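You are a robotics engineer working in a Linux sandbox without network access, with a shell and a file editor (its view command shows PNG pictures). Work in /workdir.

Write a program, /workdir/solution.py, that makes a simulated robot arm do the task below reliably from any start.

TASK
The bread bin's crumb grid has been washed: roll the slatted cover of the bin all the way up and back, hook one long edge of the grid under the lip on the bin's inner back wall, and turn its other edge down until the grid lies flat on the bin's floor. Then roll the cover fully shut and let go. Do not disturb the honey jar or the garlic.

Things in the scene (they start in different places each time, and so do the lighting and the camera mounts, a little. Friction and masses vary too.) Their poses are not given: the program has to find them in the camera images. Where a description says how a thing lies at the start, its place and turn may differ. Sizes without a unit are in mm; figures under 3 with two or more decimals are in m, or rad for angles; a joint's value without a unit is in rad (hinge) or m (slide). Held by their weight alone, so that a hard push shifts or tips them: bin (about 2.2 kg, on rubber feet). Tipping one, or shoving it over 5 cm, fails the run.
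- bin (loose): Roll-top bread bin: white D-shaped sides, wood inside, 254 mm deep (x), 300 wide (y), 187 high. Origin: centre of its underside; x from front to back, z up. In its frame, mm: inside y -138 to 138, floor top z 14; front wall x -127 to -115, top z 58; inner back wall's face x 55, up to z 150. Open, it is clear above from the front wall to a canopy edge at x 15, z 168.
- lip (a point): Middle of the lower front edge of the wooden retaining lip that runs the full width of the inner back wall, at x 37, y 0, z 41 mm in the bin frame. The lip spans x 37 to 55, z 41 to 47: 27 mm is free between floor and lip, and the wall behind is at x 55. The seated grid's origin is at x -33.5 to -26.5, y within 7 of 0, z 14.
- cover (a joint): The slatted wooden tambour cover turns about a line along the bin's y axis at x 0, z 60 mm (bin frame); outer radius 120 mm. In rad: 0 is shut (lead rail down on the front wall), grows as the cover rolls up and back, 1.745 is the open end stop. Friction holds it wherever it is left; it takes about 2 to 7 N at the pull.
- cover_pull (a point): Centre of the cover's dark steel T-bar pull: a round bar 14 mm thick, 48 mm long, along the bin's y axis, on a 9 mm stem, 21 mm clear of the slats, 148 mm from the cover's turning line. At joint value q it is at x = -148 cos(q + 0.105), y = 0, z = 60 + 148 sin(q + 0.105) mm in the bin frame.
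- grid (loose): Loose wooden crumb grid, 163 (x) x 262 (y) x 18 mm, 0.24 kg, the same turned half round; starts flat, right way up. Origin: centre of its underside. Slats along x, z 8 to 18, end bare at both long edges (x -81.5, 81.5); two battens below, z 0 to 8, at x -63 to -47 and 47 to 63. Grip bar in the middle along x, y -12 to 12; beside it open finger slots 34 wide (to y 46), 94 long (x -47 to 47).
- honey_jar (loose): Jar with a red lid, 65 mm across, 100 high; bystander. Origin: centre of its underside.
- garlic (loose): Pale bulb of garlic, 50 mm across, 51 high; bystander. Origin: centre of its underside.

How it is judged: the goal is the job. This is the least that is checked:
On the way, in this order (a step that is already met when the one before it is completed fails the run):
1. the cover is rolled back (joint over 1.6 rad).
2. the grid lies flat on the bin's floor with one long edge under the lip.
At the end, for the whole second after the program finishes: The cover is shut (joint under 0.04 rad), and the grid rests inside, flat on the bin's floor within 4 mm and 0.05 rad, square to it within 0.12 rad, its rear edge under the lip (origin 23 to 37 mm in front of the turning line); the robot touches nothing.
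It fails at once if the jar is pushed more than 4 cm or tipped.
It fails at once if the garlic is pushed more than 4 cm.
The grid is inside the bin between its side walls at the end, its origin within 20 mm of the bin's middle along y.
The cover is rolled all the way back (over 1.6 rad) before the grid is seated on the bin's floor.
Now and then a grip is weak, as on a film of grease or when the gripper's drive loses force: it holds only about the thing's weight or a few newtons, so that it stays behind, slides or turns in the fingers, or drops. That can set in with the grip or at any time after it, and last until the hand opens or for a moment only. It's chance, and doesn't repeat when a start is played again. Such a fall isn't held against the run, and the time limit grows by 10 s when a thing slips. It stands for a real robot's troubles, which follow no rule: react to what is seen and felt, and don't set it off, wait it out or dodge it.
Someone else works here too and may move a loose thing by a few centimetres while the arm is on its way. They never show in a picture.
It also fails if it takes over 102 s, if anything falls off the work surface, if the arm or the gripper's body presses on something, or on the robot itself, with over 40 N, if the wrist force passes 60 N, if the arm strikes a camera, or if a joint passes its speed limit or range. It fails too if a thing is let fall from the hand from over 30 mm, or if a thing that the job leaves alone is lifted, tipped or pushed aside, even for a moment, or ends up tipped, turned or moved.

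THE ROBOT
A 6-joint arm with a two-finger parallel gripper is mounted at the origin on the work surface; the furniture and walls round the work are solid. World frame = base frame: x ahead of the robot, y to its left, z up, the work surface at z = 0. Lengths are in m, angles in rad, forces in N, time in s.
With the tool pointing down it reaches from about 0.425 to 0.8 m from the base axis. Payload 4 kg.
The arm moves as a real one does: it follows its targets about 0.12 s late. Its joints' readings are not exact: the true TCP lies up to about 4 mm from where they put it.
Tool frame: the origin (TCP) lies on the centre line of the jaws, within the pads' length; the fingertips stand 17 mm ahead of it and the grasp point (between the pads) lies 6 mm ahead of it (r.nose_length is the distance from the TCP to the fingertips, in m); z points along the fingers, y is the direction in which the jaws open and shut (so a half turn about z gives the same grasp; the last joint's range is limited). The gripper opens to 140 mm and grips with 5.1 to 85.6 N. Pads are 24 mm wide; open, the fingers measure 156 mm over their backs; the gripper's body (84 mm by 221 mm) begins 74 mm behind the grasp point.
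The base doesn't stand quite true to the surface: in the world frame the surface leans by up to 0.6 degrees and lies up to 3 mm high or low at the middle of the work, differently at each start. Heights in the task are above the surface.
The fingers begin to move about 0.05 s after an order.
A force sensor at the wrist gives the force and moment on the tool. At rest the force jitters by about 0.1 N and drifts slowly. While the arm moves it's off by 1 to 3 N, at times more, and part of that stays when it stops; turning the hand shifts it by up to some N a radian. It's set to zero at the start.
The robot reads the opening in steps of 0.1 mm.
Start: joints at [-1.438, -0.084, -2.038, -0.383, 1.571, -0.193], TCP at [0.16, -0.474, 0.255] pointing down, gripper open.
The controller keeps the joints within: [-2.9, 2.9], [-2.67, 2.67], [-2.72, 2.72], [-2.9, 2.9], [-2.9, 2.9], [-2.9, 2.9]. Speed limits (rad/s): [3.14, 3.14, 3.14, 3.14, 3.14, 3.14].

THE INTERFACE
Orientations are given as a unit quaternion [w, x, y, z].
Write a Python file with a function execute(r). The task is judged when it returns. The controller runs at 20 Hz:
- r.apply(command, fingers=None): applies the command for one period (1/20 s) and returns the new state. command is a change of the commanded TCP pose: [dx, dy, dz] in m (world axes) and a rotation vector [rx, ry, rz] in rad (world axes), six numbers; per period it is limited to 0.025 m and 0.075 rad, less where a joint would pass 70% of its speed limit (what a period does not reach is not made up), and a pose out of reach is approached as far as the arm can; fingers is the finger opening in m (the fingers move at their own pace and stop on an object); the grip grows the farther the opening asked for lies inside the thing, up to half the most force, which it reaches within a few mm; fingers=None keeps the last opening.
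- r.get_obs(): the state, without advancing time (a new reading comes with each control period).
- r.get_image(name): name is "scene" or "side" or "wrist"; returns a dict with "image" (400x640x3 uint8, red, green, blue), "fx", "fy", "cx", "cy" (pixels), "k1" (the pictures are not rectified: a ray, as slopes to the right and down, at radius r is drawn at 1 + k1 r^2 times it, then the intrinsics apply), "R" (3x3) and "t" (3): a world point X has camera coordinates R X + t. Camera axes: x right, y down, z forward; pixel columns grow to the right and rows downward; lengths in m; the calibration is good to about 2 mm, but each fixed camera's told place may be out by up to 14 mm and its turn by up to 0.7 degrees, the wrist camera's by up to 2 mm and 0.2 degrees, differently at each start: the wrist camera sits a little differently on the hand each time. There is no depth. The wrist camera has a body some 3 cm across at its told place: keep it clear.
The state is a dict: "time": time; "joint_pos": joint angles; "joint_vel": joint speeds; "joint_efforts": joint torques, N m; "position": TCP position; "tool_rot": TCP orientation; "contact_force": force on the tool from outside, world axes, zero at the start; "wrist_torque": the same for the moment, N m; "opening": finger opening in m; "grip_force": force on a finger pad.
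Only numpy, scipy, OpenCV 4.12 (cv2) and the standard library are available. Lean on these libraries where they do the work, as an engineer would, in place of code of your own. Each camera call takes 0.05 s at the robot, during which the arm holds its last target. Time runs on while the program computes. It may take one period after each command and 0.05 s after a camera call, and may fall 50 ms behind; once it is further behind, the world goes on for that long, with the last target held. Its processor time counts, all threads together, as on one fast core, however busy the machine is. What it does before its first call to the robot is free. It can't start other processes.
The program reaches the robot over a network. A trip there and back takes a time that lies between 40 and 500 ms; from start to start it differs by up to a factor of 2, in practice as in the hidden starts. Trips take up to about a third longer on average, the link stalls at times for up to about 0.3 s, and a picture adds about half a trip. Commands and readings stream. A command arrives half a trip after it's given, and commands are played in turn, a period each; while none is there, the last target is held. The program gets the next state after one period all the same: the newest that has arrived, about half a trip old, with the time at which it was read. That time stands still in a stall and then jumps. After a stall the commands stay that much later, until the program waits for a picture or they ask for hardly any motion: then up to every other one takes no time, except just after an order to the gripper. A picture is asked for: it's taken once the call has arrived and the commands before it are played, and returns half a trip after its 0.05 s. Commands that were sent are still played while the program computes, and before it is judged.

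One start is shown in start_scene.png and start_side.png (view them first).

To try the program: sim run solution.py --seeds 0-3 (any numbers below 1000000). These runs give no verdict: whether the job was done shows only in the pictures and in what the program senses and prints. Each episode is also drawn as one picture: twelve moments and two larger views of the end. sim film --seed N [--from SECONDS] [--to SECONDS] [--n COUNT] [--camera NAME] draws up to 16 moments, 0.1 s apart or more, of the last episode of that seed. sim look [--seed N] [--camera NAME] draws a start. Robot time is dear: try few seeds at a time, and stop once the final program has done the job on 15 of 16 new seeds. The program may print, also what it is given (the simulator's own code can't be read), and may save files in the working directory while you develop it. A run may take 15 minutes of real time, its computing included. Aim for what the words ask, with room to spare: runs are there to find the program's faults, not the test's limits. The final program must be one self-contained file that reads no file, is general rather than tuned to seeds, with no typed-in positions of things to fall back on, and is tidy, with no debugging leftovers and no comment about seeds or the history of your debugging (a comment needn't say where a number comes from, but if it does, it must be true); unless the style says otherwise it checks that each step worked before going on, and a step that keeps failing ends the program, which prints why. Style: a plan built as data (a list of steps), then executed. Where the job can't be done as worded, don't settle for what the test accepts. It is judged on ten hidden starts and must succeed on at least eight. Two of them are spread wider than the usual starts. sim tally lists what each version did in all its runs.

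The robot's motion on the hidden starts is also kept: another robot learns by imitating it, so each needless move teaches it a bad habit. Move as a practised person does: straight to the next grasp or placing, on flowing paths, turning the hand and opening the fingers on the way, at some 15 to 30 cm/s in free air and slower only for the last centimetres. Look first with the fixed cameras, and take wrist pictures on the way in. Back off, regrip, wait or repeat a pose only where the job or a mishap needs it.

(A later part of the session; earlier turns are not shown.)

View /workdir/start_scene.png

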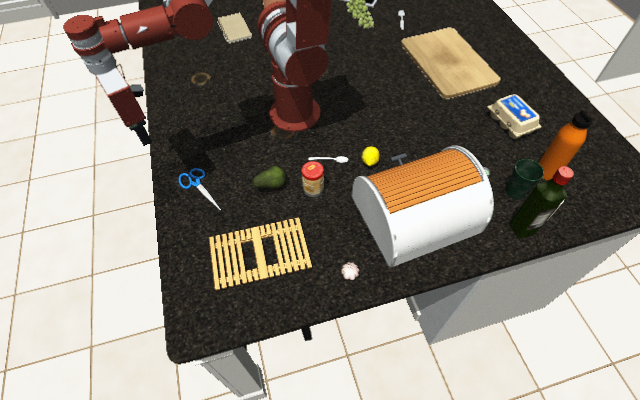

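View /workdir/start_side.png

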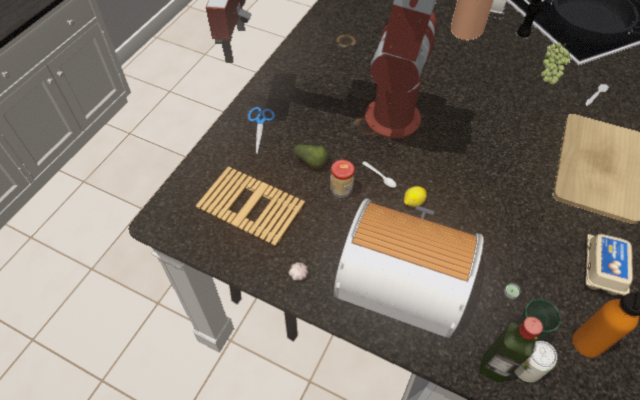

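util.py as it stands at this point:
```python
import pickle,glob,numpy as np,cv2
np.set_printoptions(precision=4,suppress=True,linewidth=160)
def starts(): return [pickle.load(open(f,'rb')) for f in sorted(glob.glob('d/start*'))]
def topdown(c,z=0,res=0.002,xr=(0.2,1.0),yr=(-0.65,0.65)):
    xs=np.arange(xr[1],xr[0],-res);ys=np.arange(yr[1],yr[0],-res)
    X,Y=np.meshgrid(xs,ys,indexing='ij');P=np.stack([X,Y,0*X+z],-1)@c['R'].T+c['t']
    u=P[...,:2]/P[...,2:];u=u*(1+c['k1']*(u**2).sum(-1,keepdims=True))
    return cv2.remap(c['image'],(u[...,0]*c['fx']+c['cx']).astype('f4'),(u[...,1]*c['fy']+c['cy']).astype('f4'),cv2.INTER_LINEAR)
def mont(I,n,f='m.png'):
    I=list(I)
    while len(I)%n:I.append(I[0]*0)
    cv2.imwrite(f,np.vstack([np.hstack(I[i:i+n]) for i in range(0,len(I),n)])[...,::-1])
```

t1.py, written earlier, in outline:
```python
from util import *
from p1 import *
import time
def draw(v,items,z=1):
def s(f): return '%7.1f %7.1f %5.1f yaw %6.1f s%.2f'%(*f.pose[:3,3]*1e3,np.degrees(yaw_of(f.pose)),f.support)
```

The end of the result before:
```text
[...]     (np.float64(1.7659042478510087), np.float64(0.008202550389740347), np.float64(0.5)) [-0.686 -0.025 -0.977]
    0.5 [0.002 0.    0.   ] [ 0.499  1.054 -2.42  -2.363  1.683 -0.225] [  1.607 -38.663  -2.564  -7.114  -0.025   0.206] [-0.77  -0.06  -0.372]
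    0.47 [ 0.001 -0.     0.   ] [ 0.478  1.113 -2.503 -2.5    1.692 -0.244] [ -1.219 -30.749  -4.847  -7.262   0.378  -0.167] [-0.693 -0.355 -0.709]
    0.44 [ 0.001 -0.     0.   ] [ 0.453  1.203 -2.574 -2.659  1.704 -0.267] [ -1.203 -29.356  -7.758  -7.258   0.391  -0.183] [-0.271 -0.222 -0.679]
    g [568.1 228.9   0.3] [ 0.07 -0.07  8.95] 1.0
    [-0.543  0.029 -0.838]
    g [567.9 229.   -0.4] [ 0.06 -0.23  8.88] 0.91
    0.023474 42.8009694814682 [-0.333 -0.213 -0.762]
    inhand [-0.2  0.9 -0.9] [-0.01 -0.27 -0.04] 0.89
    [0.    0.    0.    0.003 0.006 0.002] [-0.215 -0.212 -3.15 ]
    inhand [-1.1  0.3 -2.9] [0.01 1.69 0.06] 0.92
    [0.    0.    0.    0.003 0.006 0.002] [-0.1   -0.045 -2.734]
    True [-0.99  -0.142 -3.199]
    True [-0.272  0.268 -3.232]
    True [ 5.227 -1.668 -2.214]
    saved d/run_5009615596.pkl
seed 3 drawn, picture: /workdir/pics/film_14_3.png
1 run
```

```bash
cd /workdir; python3 -c "
from util import *
log,p=pickle.load(open('d/run_5009615596.pkl','rb'))
print(len(p))
mont([c['image'] for c in p[1:13]],3);mont([c['image'] for c in p[13:]],3,'m2.png')
for o in log[::4]:
  if np.linalg.norm(o['contact_force'])>4:print(round(o['time'],2),o['position'],o['contact_force'],o['opening'])
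"
```

View /workdir/m.png

View /workdir/m2.png

```text
23
6.19 [ 0.415  -0.3052  0.0905] [ 4.4502 -4.2999 -8.6226] 0.047553
6.39 [ 0.4186 -0.3044  0.1071] [-0.8511 -2.6789 -9.2143] 0.047553
6.59 [ 0.4268 -0.3042  0.1278] [-5.61   -0.9272 -5.7482] 0.047553
6.79 [ 0.4383 -0.304   0.1468] [-11.4713   1.5412  -3.106 ] 0.047553
6.97 [ 0.4531 -0.3039  0.1635] [-12.5253   2.3391   0.6315] 0.047553
7.18 [ 0.4731 -0.3034  0.181 ] [-17.3493   7.5875   9.2557] 0.047553
7.32 [ 0.4877 -0.3029  0.1905] [-16.579    8.1036  11.8938] 0.047553
7.58 [ 0.5141 -0.302   0.2027] [-13.4327   7.0493  14.1418] 0.047553
7.78 [ 0.5369 -0.3013  0.209 ] [-10.0271   5.5325  13.9264] 0.047553
7.97 [ 0.5604 -0.3004  0.2118] [-7.0951  5.2683 14.0843] 0.047553
8.18 [ 0.5846 -0.2996  0.2109] [-3.4809  3.0251 14.3671] 0.047553
8.38 [ 0.6005 -0.299   0.2082] [-1.4094  2.0374 15.1584] 0.047553
27.25 [0.5599 0.2273 0.1171] [-0.6754  0.9025 -6.001 ] 0.023474
29.65 [ 0.4853 -0.2681  0.2607] [-0.7059 -0.5877 -4.1404] 0.023232
36.2 [ 0.5252 -0.3039  0.0404] [ 5.3724 -1.3743 -2.4569] 0.023232
```

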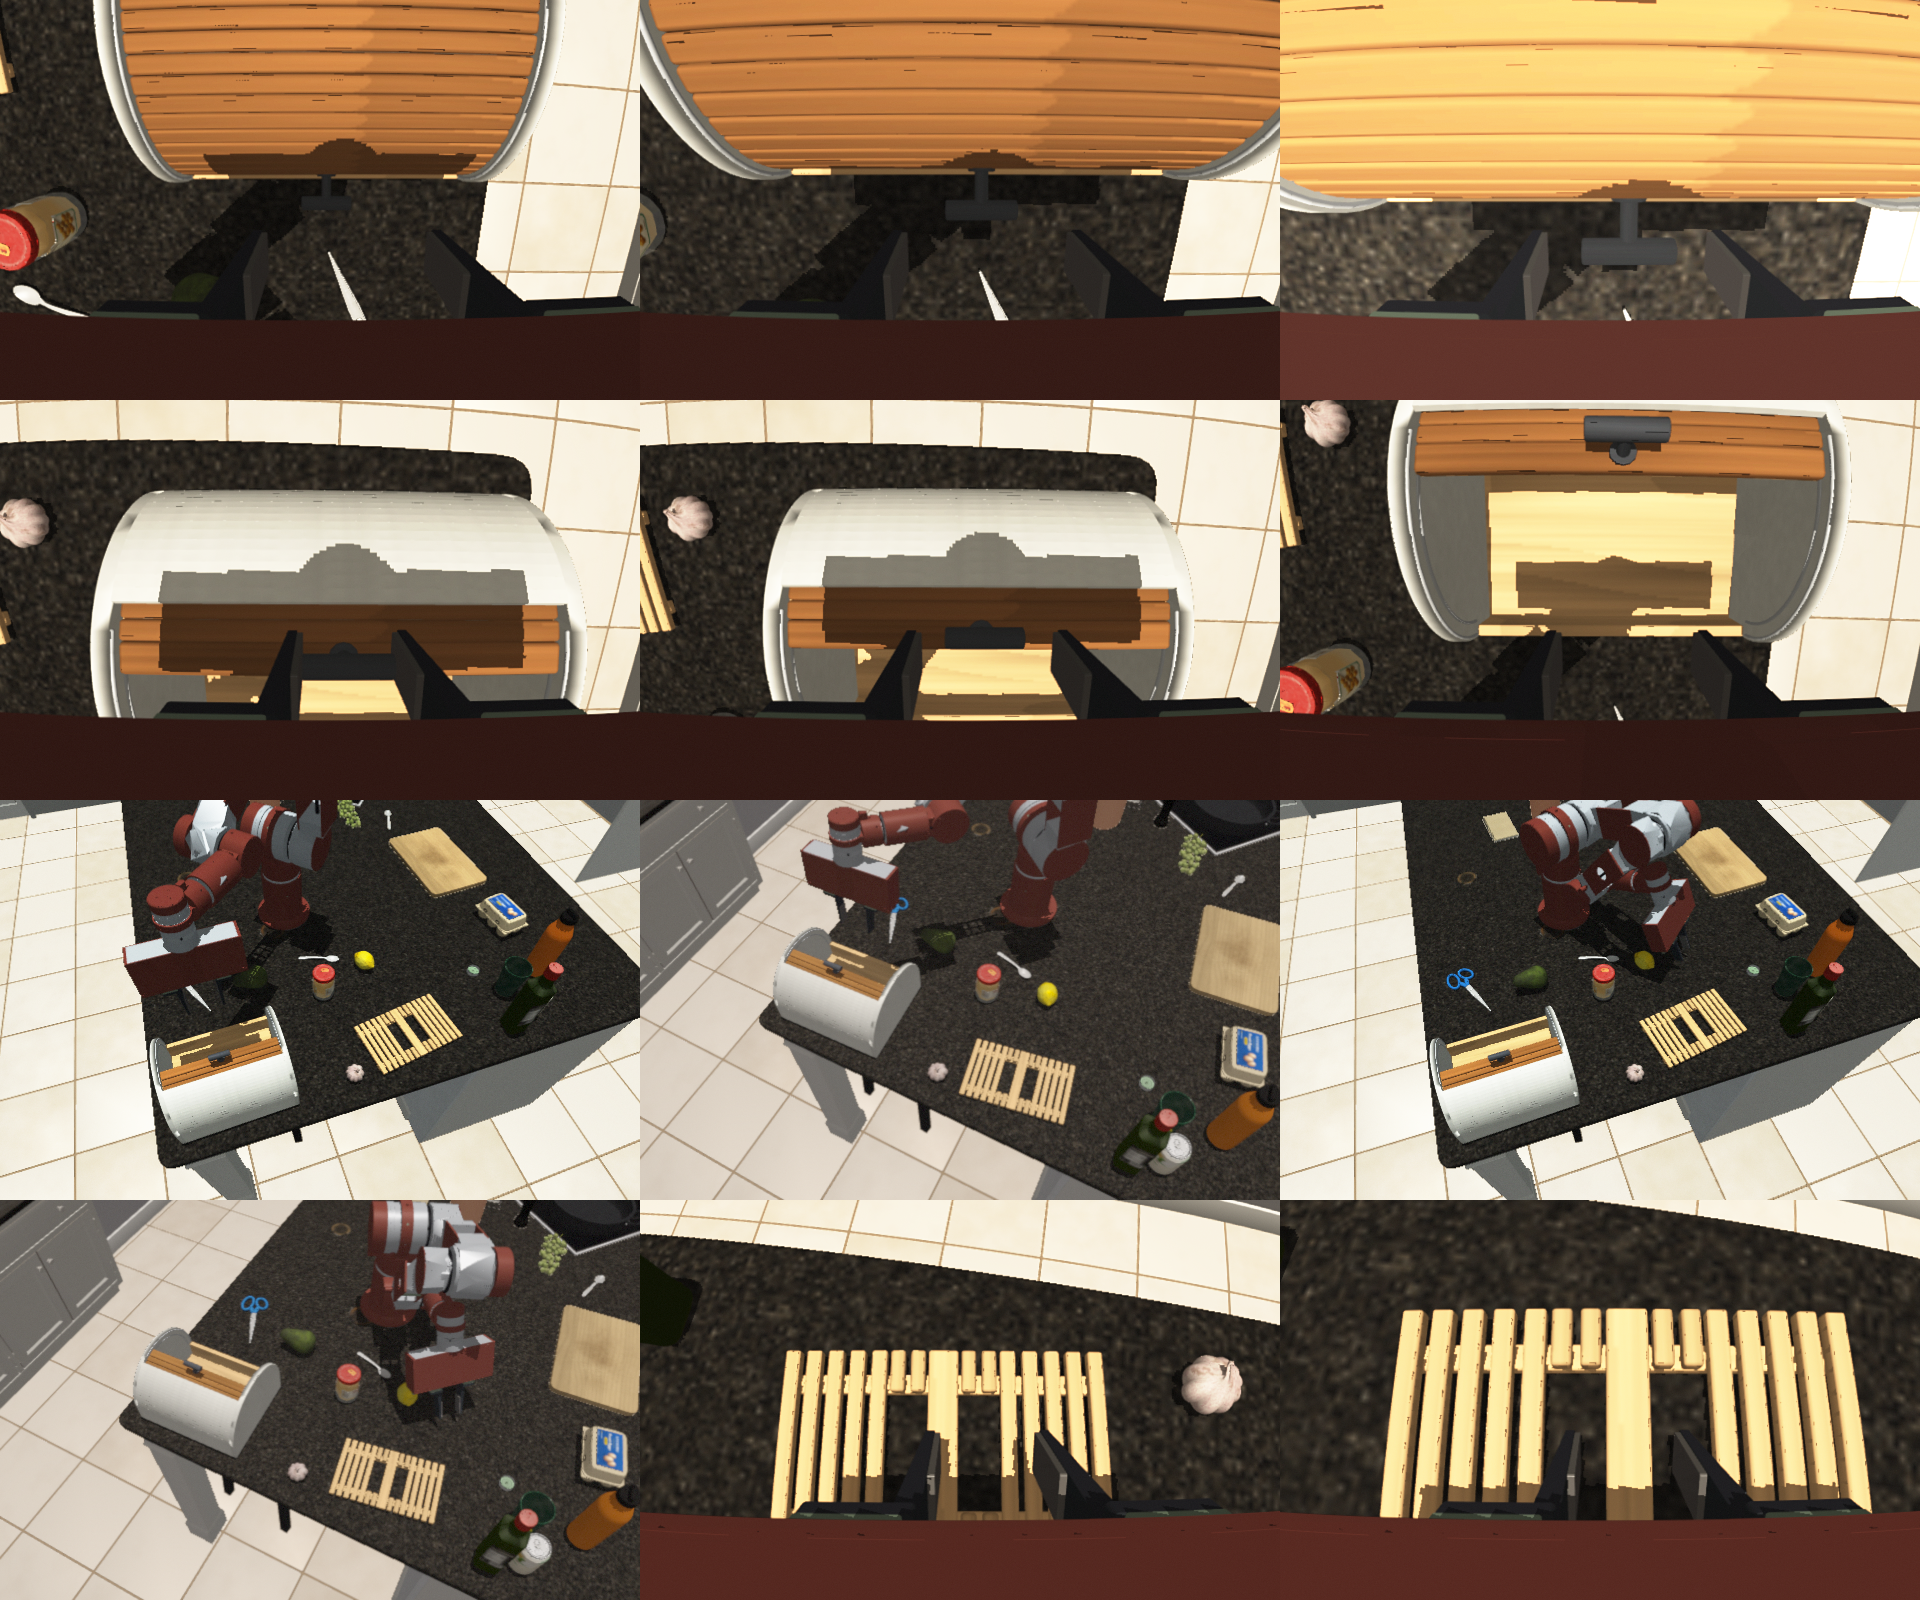

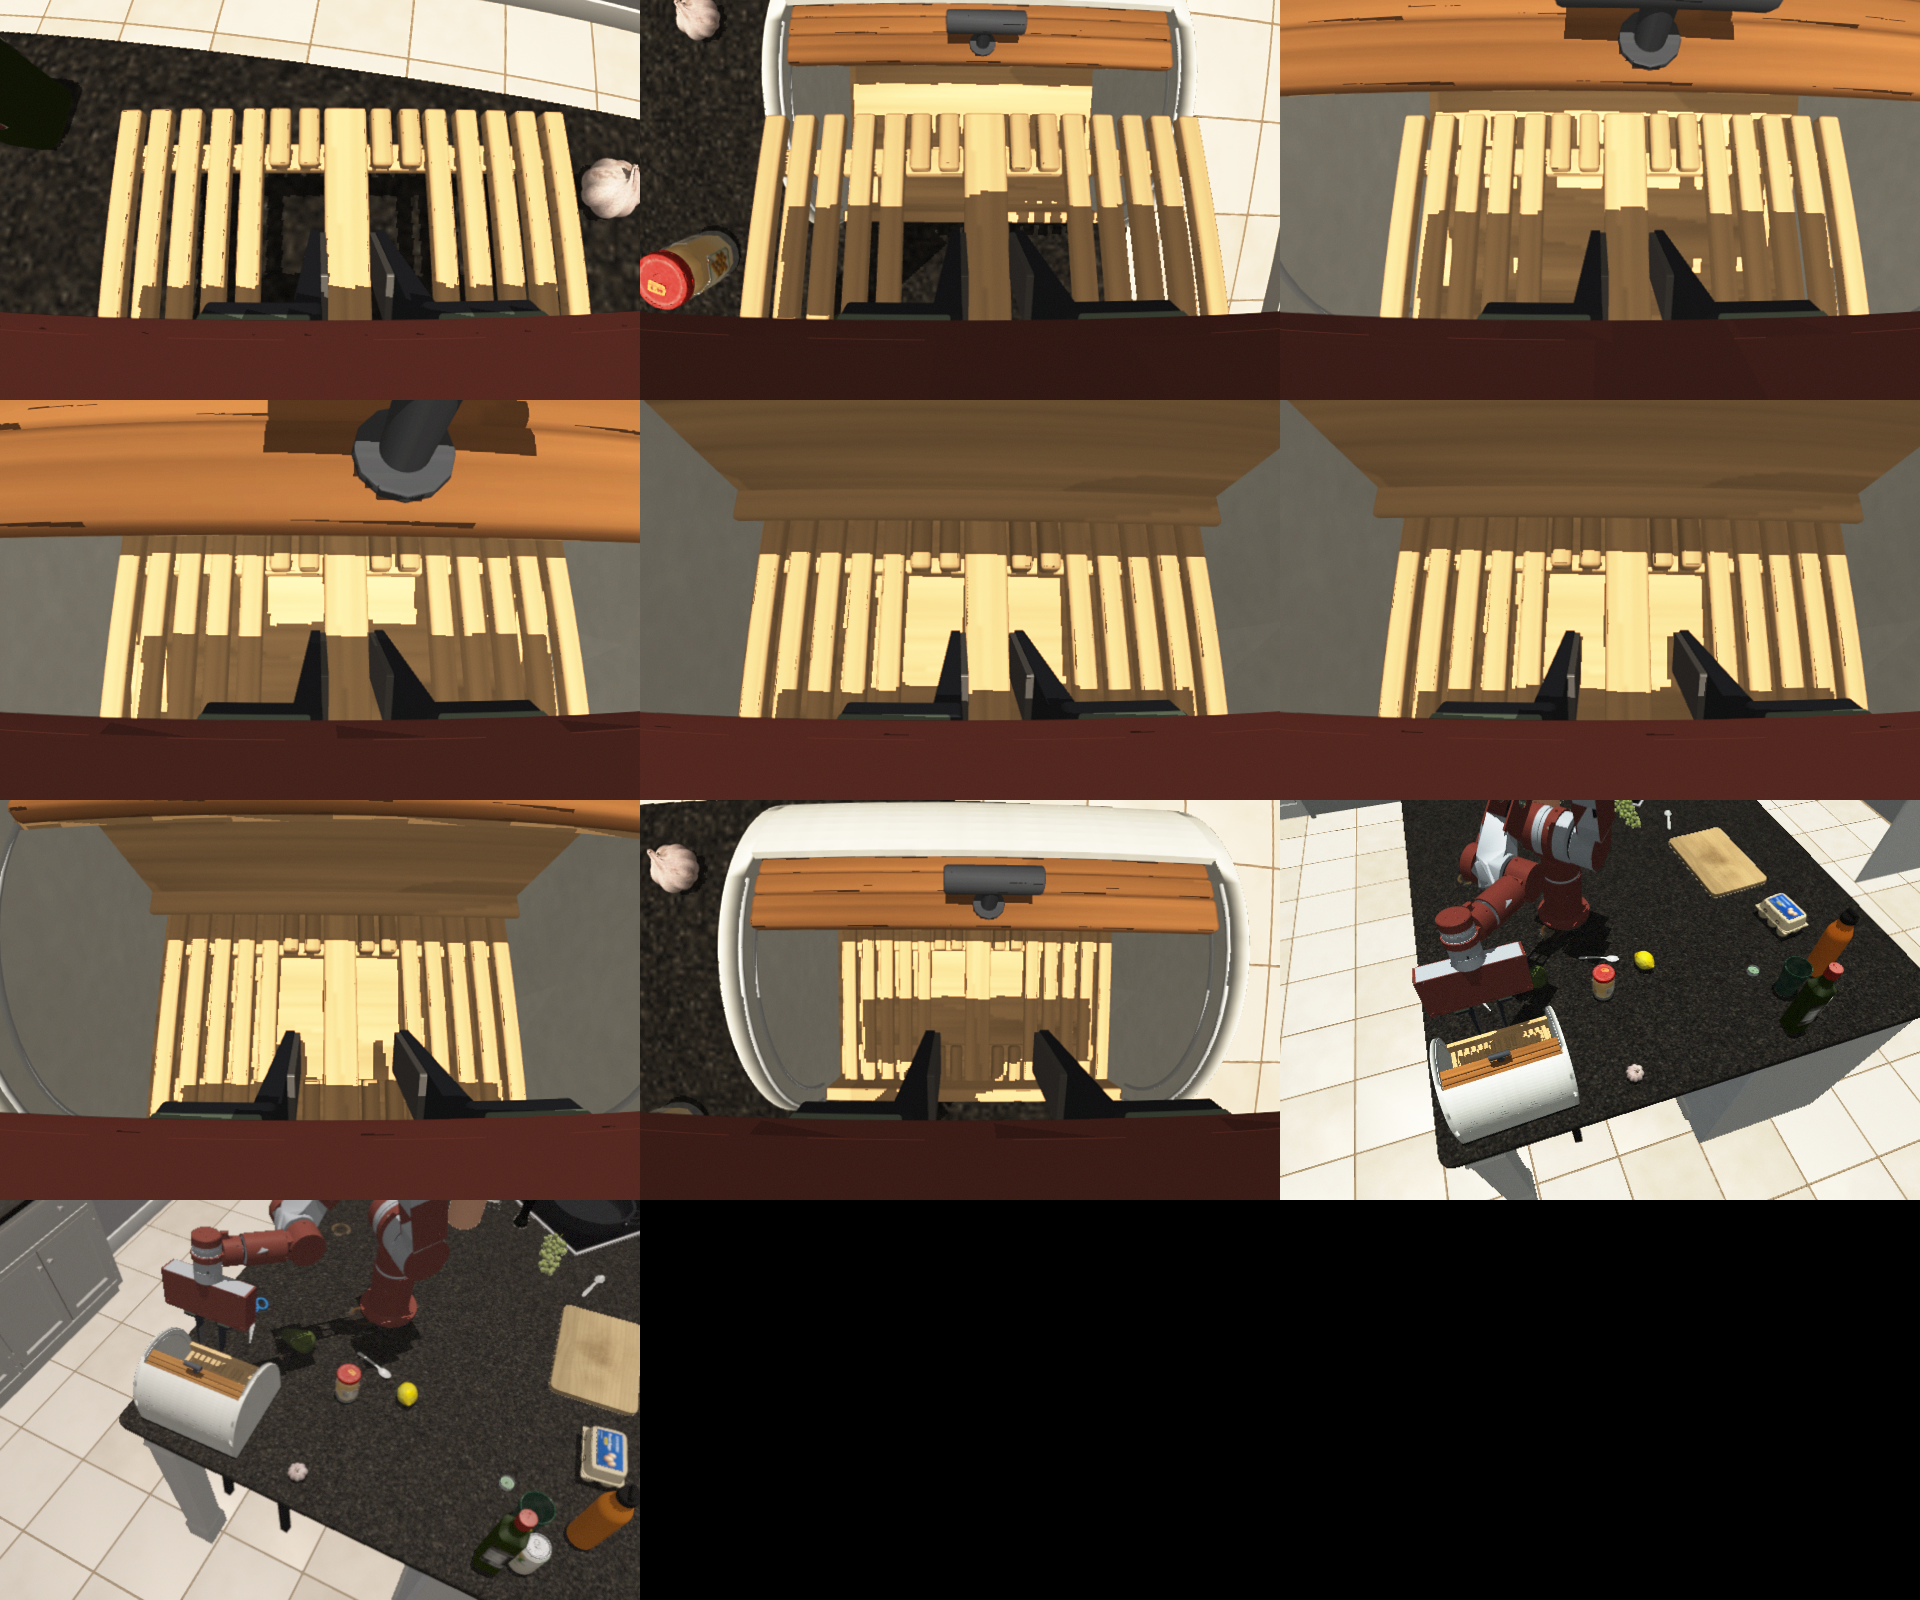

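```bash
cd /workdir; cat > t2.py <<'E'
from t1 import *
log,p=pickle.load(open('d/run_5009615596.pkl','rb'))
print([ (round(o['time'],2),o['position']) for o in log if 13.9<o['time']<14.1])
def V(c):
    v=View(c);v.hide_hand(tool(c['obs']),c['obs']['opening']);return v
B0=pose((.562,-.301,0),np.radians(2)*Z);out=[]
extra=join([edge(line((-127,-120,58),(-127,120,58),20),-X,Z,WOOD),edge(line((37,-130,41),(37,130,41),30),-X,-Z,ANY)]+[edge(line((-100,k*138,14),(30,k*138,14),10),k*Y,Z,WOOD) for k in(-1,1)])
def unroll(v,B,r=.119):
    a=np.radians(np.arange(15,120,.2));P=HINGE+r*radial(a)[:,None]+np.outer(np.arange(-120,121,8),Y)*MM
    c,u=v.sample(v.project(transform(B,P)));l=np.log(c.sum(-1)+10);l[~u]=np.nan
    l=np.nanmedian(l,1);k=np.convolve(l,[1,0,0,0,0,-2,0,0,0,0,1],'same')
    return [(round(np.degrees(a[i]),1),round(k[i],2)) for i in range(6,len(a)-6) if k[i]>.1 and k[i]==np.nanmax(k[i-6:i+7])]
for i in (1,4,5,6,14,20):
    v=V(p[i]);e=SHUT_BIN_EDGES if i==1 else SHELL_EDGES
    f=fit_edges(v,e,B0,(.01,.01,.004,.006,.006,.03),(10,5,3,2));print(i,s(f),f.spread);B=f.pose
    print('  ',np.array(unroll(v,B)).T.tolist())
    if i>1:print('  ',np.array(locate_cover(v,B,1.4,1.8)))
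    out.append(draw(v,[(e,B),(extra,B)],1.5))
for i in (18,19): out.append(draw(V(p[i]),[(extra,B)],1.5))
mont(out,2)
log,p=pickle.load(open('d/fly.pkl','rb'))
for i in(3,4):
    v=V(p[i]);f=fit_edges(v,SHUT_BIN_EDGES,pose((.46,.292,.003),-.19*Z),(.01,.01,.004,.006,.006,.03),(10,5,3,2));print(s(f),np.array(locate_cover(v,f.pose,.2,.7)),np.array(unroll(v,f.pose)).T.tolist())
E
python3 t2.py 2>&1 | grep -v -i warn; python3 t1.py | head -24 | cut -c40-
```

```text
  l=np.nanmedian(l,1);k=np.convolve(l,[1,0,0,0,0,-2,0,0,0,0,1],'same')
[(13.93, array([0.4932, 0.0544, 0.2724])), (13.98, array([0.4912, 0.0705, 0.2736])), (14.03, array([0.4894, 0.082 , 0.2744])), (14.07, array([0.4869, 0.0958, 0.2754]))]
1   560.4  -300.6  -4.1 yaw    2.1 s0.48 [0.0004 0.0006 0.0005 0.0057 0.006  0.0031]
   [[24.2, 42.2, 46.8, 49.4, 53.2, 55.6, 62.2, 68.6, 75.2, 81.8, 88.4, 95.2], [0.13, 0.39, 0.13, 0.32, 0.13, 0.36, 0.49, 0.69, 0.94, 0.81, 1.09, 0.79]]
4   566.0  -298.6  -2.5 yaw    1.8 s0.86 [0.0002 0.0003 0.0004 0.0041 0.0018 0.0012]
   [[93.8, 96.6, 98.6, 101.8, 107.0, 113.4, 117.4], [0.76, 0.11, 0.82, 0.11, 0.19, 0.18, 0.7]]
   [1.71 0.05 0.  ]
5   565.9  -298.5  -2.8 yaw    1.8 s0.87 [0.0003 0.0004 0.0005 0.0044 0.0022 0.0014]
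   [[97.4, 99.4, 102.0, 104.6, 107.0, 113.4, 117.4], [0.64, 0.84, 0.11, 0.13, 0.15, 0.17, 0.63]]
   [1.6931 0.0068 0.9062]
6   565.0  -299.1  -2.4 yaw    1.7 s0.69 [0.0006 0.0005 0.0005 0.0044 0.0045 0.0022]
   [[35.6, 43.0, 68.6, 91.8, 97.0, 103.0, 107.6, 114.0], [0.26, 0.13, 0.63, 0.74, 0.79, 0.11, 0.39, 0.38]]
   [1.7035 0.0074 1.    ]
14   564.7  -298.8  -2.6 yaw    1.8 s0.58 [0.0007 0.0005 0.0004 0.005  0.0048 0.0025]
   [[48.4, 52.4, 56.4, 80.4, 90.8, 97.0, 107.4, 114.2], [0.34, 0.35, 0.42, 0.21, 0.69, 0.71, 0.41, 0.37]]
   [1.7266 0.0079 0.5882]
20   565.9  -298.4  -2.3 yaw    1.6 s0.68 [0.0004 0.0004 0.0004 0.0047 0.0026 0.0027]
   [[38.8, 41.4, 43.0, 46.8, 78.2, 80.8, 83.8, 91.4, 94.0, 97.0, 102.8, 107.2, 114.2], [0.52, 0.31, 0.11, 0.21, 0.33, 0.12, 0.27, 0.42, 0.56, 0.76, 0.12, 0.34, 0.42]]
   [1.7339 0.0076 0.5   ]
  460.0   292.1   4.8 yaw  -11.0 s0.98 [0.2  0.05 0.  ] [[58.4, 65.2, 71.8, 77.2, 85.4, 92.0, 98.6, 102.2, 105.2, 111.8, 118.2], [0.17, 0.25, 0.36, 0.55, 0.15, 0.18, 0.15, 0.62, 0.7, 0.53, 0.64]]
  460.4   292.2   4.6 yaw  -10.9 s0.90 [0.2  0.05 0.  ] [[59.0, 64.6, 72.2, 78.8, 85.6, 92.2, 98.8, 105.4, 112.0], [0.12, 0.35, 0.59, 0.78, 0.74, 0.88, 0.71, 0.53, 0.4]]
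|   452.3   297.9  15.5 yaw  -10.8 s0.94 | q 0.424 0.025 0.53 t 0.02 0.04
|   454.6   295.0   4.5 yaw  -11.1 s0.98 | q 0.447 0.038 0.88 t 0.02 0.04
|   566.2  -303.4  -9.0 yaw    2.1 s1.00 | q 0.055 0.021 0.78 t 0.02 0.04
|   565.9  -302.1   0.9 yaw    1.5 s0.82 | q 0.063 0.019 0.78 t 0.02 0.04
|   493.0   257.0  -2.5 yaw   -8.8 s0.97 | q 0.277 0.023 0.53 t 0.02 0.04
|   517.2   254.2  -5.4 yaw   -8.9 s0.98 | q 0.285 0.030 0.94 t 0.02 0.04
|   540.1  -308.9  -9.8 yaw   10.5 s0.95 | q 0.067 0.019 0.78 t 0.02 0.04
|   529.8  -311.2  -0.6 yaw   10.2 s0.86 | q 0.024 0.014 0.94 t 0.02 0.04
|   547.3  -327.5  -2.6 yaw   -4.5 s0.91 | q 0.429 0.037 0.56 t 0.02 0.04
|   545.9  -320.1  -4.7 yaw   -4.2 s0.84 | q 0.392 0.022 0.44 t 0.02 0.04
|   516.3   213.1   8.7 yaw   -9.3 s0.98 | q 0.268 0.026 0.69 t 0.02 0.04
|   524.0   207.2  -1.6 yaw   -9.1 s0.95 | q 0.265 0.027 0.78 t 0.02 0.04
|   538.0   223.2   3.8 yaw   -2.3 s0.96 | q 0.034 0.017 0.62 t 0.02 0.04
|   543.3   235.0   1.1 yaw   -3.1 s0.98 | q 0.086 0.021 0.84 t 0.02 0.04
|   537.7  -217.7  -1.7 yaw   -6.3 s0.99 | q 0.215 0.028 0.68 t 0.02 0.04
|   549.4  -223.6   0.9 yaw   -5.7 s0.99 | q 0.249 0.023 0.72 t 0.02 0.04
|   501.1   262.6  -9.7 yaw    6.4 s0.97 | q 0.193 0.021 0.53 t 0.02 0.04
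|   481.4   253.7   4.1 yaw    6.3 s0.96 | q 0.248 0.030 0.82 t 0.02 0.04
|   514.8  -324.2  -4.3 yaw    6.5 s0.89 | q 0.176 0.023 0.59 t 0.02 0.04
|   524.7  -323.5 -12.1 yaw    7.3 s0.81 | q 0.207 0.023 0.78 t 0.02 0.04
|   532.3   279.8   5.3 yaw   -8.1 s0.99 | q 0.393 0.023 0.72 t 0.02 0.04
|   525.8   281.6   6.7 yaw   -7.9 s1.00 | q 0.461 0.041 0.72 t 0.02 0.04
|   483.6   225.3  -4.1 yaw  -10.6 s0.96 | q 0.267 0.023 0.91 t 0.02 0.04
|   509.4   228.1   5.3 yaw   -9.9 s0.95 | q 0.287 0.028 0.88 t 0.02 0.04
```

View /workdir/m.png

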